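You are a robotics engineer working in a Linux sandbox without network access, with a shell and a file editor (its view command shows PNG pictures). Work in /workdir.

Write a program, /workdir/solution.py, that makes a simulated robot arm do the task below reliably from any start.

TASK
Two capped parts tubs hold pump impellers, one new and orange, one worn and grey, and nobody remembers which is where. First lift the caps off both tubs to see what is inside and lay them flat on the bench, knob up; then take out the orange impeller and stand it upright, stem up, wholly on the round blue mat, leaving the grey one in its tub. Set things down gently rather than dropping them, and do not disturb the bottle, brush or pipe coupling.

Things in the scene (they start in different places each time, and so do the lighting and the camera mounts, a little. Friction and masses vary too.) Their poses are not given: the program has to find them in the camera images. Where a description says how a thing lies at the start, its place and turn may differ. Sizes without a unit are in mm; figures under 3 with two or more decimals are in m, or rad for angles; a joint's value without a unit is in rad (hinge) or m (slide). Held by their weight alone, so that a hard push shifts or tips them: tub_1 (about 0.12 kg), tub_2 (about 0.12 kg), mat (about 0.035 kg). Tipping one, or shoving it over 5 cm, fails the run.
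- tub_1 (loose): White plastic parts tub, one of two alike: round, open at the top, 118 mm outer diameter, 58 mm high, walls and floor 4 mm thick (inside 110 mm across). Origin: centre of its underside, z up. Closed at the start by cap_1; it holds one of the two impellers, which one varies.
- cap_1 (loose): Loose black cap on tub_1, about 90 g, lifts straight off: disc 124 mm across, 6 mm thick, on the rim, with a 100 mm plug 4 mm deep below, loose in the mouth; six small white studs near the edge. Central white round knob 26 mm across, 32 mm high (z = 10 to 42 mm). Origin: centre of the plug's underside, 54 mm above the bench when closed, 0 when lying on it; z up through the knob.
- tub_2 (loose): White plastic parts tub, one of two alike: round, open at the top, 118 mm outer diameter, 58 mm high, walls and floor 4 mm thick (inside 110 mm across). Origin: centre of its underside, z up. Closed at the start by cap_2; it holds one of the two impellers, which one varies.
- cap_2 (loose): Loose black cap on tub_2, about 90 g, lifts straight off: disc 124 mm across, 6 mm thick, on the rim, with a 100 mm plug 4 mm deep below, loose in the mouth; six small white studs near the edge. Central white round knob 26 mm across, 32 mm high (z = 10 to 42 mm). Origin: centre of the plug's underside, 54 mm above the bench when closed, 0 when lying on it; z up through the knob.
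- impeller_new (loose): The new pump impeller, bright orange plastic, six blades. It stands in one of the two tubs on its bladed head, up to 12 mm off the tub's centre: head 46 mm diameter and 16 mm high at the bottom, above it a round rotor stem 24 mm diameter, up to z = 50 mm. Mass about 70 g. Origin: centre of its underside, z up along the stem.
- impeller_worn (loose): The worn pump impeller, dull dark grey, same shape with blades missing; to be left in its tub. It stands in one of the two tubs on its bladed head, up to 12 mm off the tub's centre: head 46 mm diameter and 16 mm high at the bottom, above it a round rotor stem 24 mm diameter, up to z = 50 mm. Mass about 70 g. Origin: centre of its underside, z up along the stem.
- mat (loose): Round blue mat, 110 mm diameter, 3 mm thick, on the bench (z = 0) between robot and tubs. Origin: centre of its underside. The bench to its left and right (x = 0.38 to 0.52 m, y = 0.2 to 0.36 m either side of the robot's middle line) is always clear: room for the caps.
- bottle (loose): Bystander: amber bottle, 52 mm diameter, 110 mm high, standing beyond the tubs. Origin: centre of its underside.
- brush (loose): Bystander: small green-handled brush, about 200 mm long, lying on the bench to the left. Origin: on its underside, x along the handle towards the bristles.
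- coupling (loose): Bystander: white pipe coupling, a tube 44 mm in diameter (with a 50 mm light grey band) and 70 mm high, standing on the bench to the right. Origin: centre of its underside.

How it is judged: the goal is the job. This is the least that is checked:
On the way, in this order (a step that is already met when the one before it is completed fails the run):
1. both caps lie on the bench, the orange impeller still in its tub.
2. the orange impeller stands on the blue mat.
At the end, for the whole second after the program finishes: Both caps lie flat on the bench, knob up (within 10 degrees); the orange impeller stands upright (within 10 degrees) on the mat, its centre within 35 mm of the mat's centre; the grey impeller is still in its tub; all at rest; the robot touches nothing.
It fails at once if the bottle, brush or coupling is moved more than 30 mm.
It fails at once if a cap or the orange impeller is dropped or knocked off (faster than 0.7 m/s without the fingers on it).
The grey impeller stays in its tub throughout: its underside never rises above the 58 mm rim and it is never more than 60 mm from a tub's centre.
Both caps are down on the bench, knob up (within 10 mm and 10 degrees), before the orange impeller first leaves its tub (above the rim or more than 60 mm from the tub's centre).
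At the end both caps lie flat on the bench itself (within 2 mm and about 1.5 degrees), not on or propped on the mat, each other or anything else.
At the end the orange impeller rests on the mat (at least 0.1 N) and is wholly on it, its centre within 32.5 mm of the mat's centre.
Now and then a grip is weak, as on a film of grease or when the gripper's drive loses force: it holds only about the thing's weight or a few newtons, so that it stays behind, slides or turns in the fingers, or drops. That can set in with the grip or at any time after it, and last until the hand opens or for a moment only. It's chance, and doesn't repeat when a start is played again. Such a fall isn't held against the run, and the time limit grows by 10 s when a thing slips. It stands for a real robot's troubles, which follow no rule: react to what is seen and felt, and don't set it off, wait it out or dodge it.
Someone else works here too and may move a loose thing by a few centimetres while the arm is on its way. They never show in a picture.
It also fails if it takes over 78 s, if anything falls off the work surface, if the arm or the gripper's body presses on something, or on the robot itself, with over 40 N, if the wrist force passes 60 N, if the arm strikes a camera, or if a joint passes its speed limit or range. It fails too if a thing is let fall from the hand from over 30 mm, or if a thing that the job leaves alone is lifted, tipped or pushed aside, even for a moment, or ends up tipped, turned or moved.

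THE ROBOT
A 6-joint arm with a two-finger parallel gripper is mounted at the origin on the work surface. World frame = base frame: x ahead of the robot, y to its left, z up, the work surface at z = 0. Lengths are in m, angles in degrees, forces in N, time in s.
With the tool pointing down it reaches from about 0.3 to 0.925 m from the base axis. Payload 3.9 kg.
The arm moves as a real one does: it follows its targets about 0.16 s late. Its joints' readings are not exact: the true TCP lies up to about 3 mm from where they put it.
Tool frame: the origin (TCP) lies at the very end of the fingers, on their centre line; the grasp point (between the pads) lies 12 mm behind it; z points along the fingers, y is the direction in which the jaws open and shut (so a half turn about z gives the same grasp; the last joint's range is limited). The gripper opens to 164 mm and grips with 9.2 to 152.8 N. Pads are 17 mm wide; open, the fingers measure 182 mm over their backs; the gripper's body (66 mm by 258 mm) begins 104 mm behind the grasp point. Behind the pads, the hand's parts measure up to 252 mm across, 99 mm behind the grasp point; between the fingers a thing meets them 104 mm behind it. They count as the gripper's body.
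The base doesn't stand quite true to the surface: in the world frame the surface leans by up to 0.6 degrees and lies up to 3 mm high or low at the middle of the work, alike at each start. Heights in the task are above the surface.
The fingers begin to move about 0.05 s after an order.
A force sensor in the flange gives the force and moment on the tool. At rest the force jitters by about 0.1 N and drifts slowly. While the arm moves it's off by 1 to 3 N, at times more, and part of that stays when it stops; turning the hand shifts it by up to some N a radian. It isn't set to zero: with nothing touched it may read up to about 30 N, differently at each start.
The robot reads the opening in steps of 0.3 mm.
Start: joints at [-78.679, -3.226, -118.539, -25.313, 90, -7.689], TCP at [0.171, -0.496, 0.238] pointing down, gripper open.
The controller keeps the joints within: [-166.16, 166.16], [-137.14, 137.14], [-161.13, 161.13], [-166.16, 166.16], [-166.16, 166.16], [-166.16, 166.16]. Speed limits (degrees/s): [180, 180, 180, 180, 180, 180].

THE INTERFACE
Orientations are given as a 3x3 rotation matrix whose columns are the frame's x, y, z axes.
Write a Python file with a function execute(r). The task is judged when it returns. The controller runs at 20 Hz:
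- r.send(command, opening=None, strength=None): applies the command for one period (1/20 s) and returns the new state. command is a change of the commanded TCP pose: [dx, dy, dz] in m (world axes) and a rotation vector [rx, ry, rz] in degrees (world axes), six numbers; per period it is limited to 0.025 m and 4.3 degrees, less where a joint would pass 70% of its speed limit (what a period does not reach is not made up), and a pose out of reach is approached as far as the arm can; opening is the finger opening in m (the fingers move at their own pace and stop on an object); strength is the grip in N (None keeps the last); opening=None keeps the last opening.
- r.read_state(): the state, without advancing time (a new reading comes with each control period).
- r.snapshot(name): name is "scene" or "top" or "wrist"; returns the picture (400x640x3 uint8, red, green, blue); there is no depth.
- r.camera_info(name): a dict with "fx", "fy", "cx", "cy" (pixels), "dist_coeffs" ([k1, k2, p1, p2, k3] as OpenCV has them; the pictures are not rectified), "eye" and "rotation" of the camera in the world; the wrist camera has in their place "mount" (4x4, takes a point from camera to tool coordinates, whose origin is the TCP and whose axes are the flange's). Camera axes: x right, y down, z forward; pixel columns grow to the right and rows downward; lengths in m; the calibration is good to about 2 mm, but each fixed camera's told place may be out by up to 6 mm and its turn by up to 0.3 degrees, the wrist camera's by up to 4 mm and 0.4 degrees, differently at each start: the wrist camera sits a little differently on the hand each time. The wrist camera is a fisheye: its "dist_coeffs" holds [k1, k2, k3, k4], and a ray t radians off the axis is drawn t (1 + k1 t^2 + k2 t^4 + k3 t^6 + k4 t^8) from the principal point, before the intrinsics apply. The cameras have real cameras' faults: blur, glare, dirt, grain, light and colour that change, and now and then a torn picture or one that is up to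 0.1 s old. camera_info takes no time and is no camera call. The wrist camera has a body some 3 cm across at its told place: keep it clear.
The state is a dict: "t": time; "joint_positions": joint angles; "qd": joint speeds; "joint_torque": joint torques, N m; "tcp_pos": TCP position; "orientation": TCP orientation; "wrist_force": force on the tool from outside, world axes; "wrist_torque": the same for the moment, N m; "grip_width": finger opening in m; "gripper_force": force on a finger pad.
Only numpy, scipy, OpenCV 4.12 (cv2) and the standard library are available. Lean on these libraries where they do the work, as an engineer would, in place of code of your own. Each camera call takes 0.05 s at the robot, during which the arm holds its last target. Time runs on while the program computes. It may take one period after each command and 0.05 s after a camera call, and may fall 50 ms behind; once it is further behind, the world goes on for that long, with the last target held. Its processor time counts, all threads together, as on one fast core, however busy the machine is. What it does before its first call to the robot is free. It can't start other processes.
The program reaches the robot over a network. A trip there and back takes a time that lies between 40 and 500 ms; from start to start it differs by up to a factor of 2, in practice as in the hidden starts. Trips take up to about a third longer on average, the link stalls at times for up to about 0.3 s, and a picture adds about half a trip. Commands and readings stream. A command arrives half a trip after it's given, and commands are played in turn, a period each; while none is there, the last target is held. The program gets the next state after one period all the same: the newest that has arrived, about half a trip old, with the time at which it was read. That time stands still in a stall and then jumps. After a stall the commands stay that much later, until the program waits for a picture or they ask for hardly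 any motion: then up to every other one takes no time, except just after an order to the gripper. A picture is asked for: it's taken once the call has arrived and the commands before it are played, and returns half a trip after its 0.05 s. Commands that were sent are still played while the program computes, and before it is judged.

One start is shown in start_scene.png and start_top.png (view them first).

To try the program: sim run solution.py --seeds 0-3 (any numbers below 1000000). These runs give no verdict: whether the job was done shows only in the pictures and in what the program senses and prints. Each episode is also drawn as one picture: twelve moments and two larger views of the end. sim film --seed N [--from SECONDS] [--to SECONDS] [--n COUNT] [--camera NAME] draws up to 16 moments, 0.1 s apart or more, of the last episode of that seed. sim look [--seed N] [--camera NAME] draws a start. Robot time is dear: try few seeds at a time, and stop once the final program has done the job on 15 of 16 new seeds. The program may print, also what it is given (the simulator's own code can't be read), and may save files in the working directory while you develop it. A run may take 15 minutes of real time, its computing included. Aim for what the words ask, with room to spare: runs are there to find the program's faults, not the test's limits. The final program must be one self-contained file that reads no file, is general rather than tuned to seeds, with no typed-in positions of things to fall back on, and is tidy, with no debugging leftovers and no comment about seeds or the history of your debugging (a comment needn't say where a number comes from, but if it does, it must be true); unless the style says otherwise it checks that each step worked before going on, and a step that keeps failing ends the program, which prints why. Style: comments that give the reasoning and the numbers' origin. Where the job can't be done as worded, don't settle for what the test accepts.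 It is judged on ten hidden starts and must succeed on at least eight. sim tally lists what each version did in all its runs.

View /workdir/start_scene.png

View /workdir/start_top.png

```bash
cd /workdir; ls -la; sim --help; sim run --help; sim look --help; sim film --help; nproc; python3 -V
```

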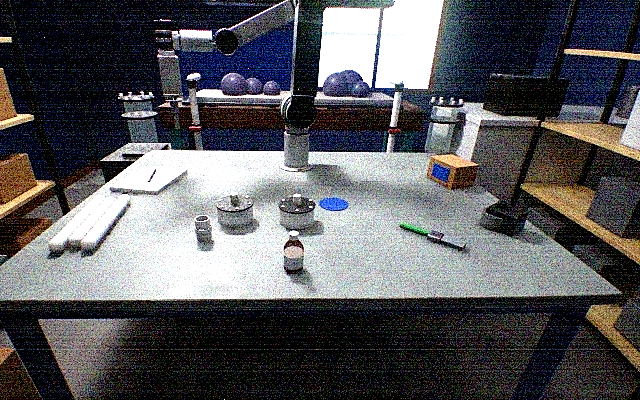

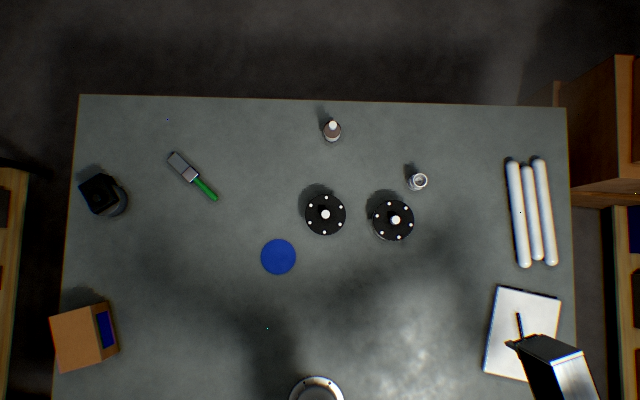

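```text
total 896
drwxr-xr-x  3 agent agent   4096 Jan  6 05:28 .
drwxr-xr-x 23 root  root    4096 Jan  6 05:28 ..
drwxr-xr-x  2 agent agent   4096 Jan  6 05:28 pics
-rw-r--r--  1 agent agent 571302 Jan  1  1970 start_scene.png
-rw-r--r--  1 agent agent 330941 Jan  1  1970 start_top.png
usage: sim [-h] {run,look,film,tally} ...

positional arguments:
  {run,look,film,tally}

options:
  -h, --help            show this help message and exit
usage: sim run [-h] [--seeds SEEDS] [--film] program

positional arguments:
  program

options:
  -h, --help     show this help message and exit
  --seeds SEEDS
  --film
usage: sim look [-h] [--seed SEED] [--camera CAMERA]

options:
  -h, --help       show this help message and exit
  --seed SEED
  --camera CAMERA
usage: sim film [-h] [--seed SEED] [--from START] [--to STOP] [--n N]
                [--camera CAMERA]

options:
  -h, --help       show this help message and exit
  --seed SEED
  --from START
  --to STOP
  --n N
  --camera CAMERA
4
Python 3.13.15
```

```bash
cd /workdir; mkdir -p dev; cat > dev/probe.py <<'E'
import numpy as np, cv2, time
def execute(r):
    np.set_printoptions(precision=4,suppress=True)
    s=r.read_state(); print(s)
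    for n in ("top","scene","wrist"):
        print(n,r.camera_info(n))
        im=r.snapshot(n); print(r.read_state()['t'])
        cv2.imwrite(f"/workdir/dev/p_{n}.png",im[...,::-1])
    for i in range(10):
        s=r.send([0,0,0.005,0,0,0]); print(s['t'],s['tcp_pos'],s['wrist_force'])
    for i in range(15):
        s=r.send([0,0,0,0,0,0],0.05); print(s['t'],s['tcp_pos'],s['wrist_force'],s['grip_width'])
E
sim run dev/probe.py --seeds 0; for i in 1 2 3 4 5 6; do sim look --seed $i --camera top; done; ls pics dev
```

```text
seed 0: ran (3.0 s)
  peaks (forces smoothed over 0.04 s; joint_speed as a share of its limit): {'wrist_N': 1.35, 'joint_speed': 0.09}
  printed:
    {'t': 0.0, 'joint_positions': array([ -78.6788,   -3.2074, -118.5427,  -25.2888,   90.0002,   -7.6894]), 'qd': array([ 0.0472, -0.0206, -0.0731, -0.0654, -0.0703, -0.0291]), 'joint_torque': array([  0.1489, -26.6543,  33.315 ,  -7.8495,  -0.0018,   0.011 ]), 'tcp_pos': array([ 0.171 , -0.4962,  0.2382]), 'orientation': array([[ 0.3257, -0.9455, -0.0002],
           [-0.9455, -0.3257,  0.0008],
           [-0.0008, -0.0001, -1.    ]]), 'wrist_force': array([  9.4499,  18.1887, -30.4677]), 'wrist_torque': array([ 0.6077, -0.0337,  0.1689]), 'gripper_force': 0.0, 'grip_width': 0.163966}
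    top {'fx': 384.2166666666667, 'fy': 384.0944444444445, 'cx': 321.66666666666663, 'cy': 199.23888888888888, 'dist_coeffs': array([ 0.0076, -0.0499, -0.0001, -0.0005,  0.0331]), 'eye': array([ 0.5047, -0.0151,  1.199 ]), 'rotation': array([[-0.0073, -0.9945,  0.1042],
           [-1.    ,  0.0073, -0.0005],
           [-0.0002, -0.1042, -0.9946]])}
    0.1
    scene {'fx': 326.06, 'fy': 324.72, 'cx': 300.79, 'cy': 206.64, 'dist_coeffs': array([ 0.023, -0.038,  0.   ,  0.   ,  0.   ]), 'eye': array([ 1.5182, -0.0368,  0.5358]), 'rotation': array([[ 0.0354,  0.465 , -0.8846],
           [ 0.9993, -0.0089,  0.0353],
           [ 0.0086, -0.8852, -0.4651]])}
    0.2333
    wrist {'fx': 247.69600000000003, 'fy': 247.84000000000003, 'cx': 322.44, 'cy': 220.308, 'dist_coeffs': array([-0.0238,  0.0027, -0.0012, -0.0003]), 'mount': array([[-0.    , -0.978 , -0.2086,  0.0735],
           [ 1.    , -0.    ,  0.    ,  0.0194],
           [-0.    , -0.2086,  0.978 , -0.2336],
           [ 0.    ,  0.    ,  0.    ,  1.    ]])}
    0.3667
    0.425 [ 0.171  -0.4962  0.2382] [  9.3657  18.1522 -30.4203]
    0.4667 [ 0.171  -0.4962  0.2382] [  9.2977  18.2516 -30.4862]
    0.525 [ 0.171  -0.4963  0.2388] [  9.4282  18.0669 -32.4036]
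    0.575 [ 0.171  -0.4962  0.2407] [  8.8057  19.0264 -33.0834]
    0.625 [ 0.171  -0.4962  0.244 ] [  8.7911  18.4267 -32.1195]
    0.675 [ 0.171  -0.4964  0.2483] [  8.145   18.6615 -31.0972]
    0.7167 [ 0.171  -0.4965  0.2523] [  8.6775  18.0132 -31.366 ]
    0.7667 [ 0.171  -0.4966  0.2571] [  7.9294  18.0687 -29.6743]
    0.8167 [ 0.1711 -0.4966  0.2618] [  8.2421  18.2081 -30.4124]
    0.8583 [ 0.1711 -0.4966  0.2657] [  9.9218  16.958  -30.6846]
    0.9167 [ 0.171  -0.4966  0.271 ] [  9.2247  17.887  -31.9421] 0.163966
    0.975 [ 0.171  -0.4965  0.2765] [  8.5929  18.1923 -31.4143] 0.163966
    1.025 [ 0.171  -0.4966  0.2812] [ 10.8281  19.0771 -29.9239] 0.163009
    1.0667 [ 0.1711 -0.4967  0.2844] [  9.232   19.0607 -29.2211] 0.158862
    1.125 [ 0.1711 -0.4968  0.2868] [  9.2261  18.4645 -30.017 ] 0.151525
    1.1667 [ 0.1711 -0.4966  0.2876] [  9.4335  18.3177 -30.6961] 0.145464
    1.225 [ 0.171  -0.4964  0.288 ] [  9.6804  18.2606 -30.6809] 0.136851
    1.275 [ 0.171  -0.4963  0.2881] [  9.5307  18.1143 -30.7492] 0.129514
    1.325 [ 0.171  -0.4963  0.2882] [  9.3753  18.2059 -30.83  ] 0.122177
    1.375 [ 0.171  -0.4963  0.2882] [  9.595   18.2292 -30.8176] 0.114521
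    1.425 [ 0.171  -0.4963  0.2883] [  9.4992  18.4415 -30.9509] 0.107184
    1.475 [ 0.171  -0.4963  0.2883] [  9.3899  18.2311 -30.9279] 0.099847
    1.525 [ 0.171  -0.4963  0.2884] [  9.2952  18.2634 -30.6674] 0.092191
    1.575 [ 0.171  -0.4963  0.2884] [  9.5686  18.3889 -30.7374] 0.084854
    1.625 [ 0.171  -0.4963  0.2884] [  9.4643  18.2937 -30.4903] 0.077517
seed 0 drawn, picture: /workdir/pics/film_1_0.png
1 run
picture: /workdir/pics/look_1.png
picture: /workdir/pics/look_2.png
picture: /workdir/pics/look_3.png
picture: /workdir/pics/look_4.png
picture: /workdir/pics/look_5.png
picture: /workdir/pics/look_6.png
dev:
p_scene.png
p_top.png
p_wrist.png
probe.py

pics:
film_1_0.png
look_1.png
look_2.png
look_3.png
look_4.png
look_5.png
look_6.png
```

```bash
cd /workdir; python3 -c "
import cv2,numpy as np
a=[cv2.imread(f'pics/look_{i}.png') for i in range(1,7)];print(a[0].shape)
cv2.imwrite('dev/m.png',np.vstack([np.hstack(a[i:i+2]) for i in (0,2,4)]))"
```

View /workdir/dev/m.png

View /workdir/dev/p_wrist.png

View /workdir/pics/film_1_0.png

```text
(400, 640, 3)
```

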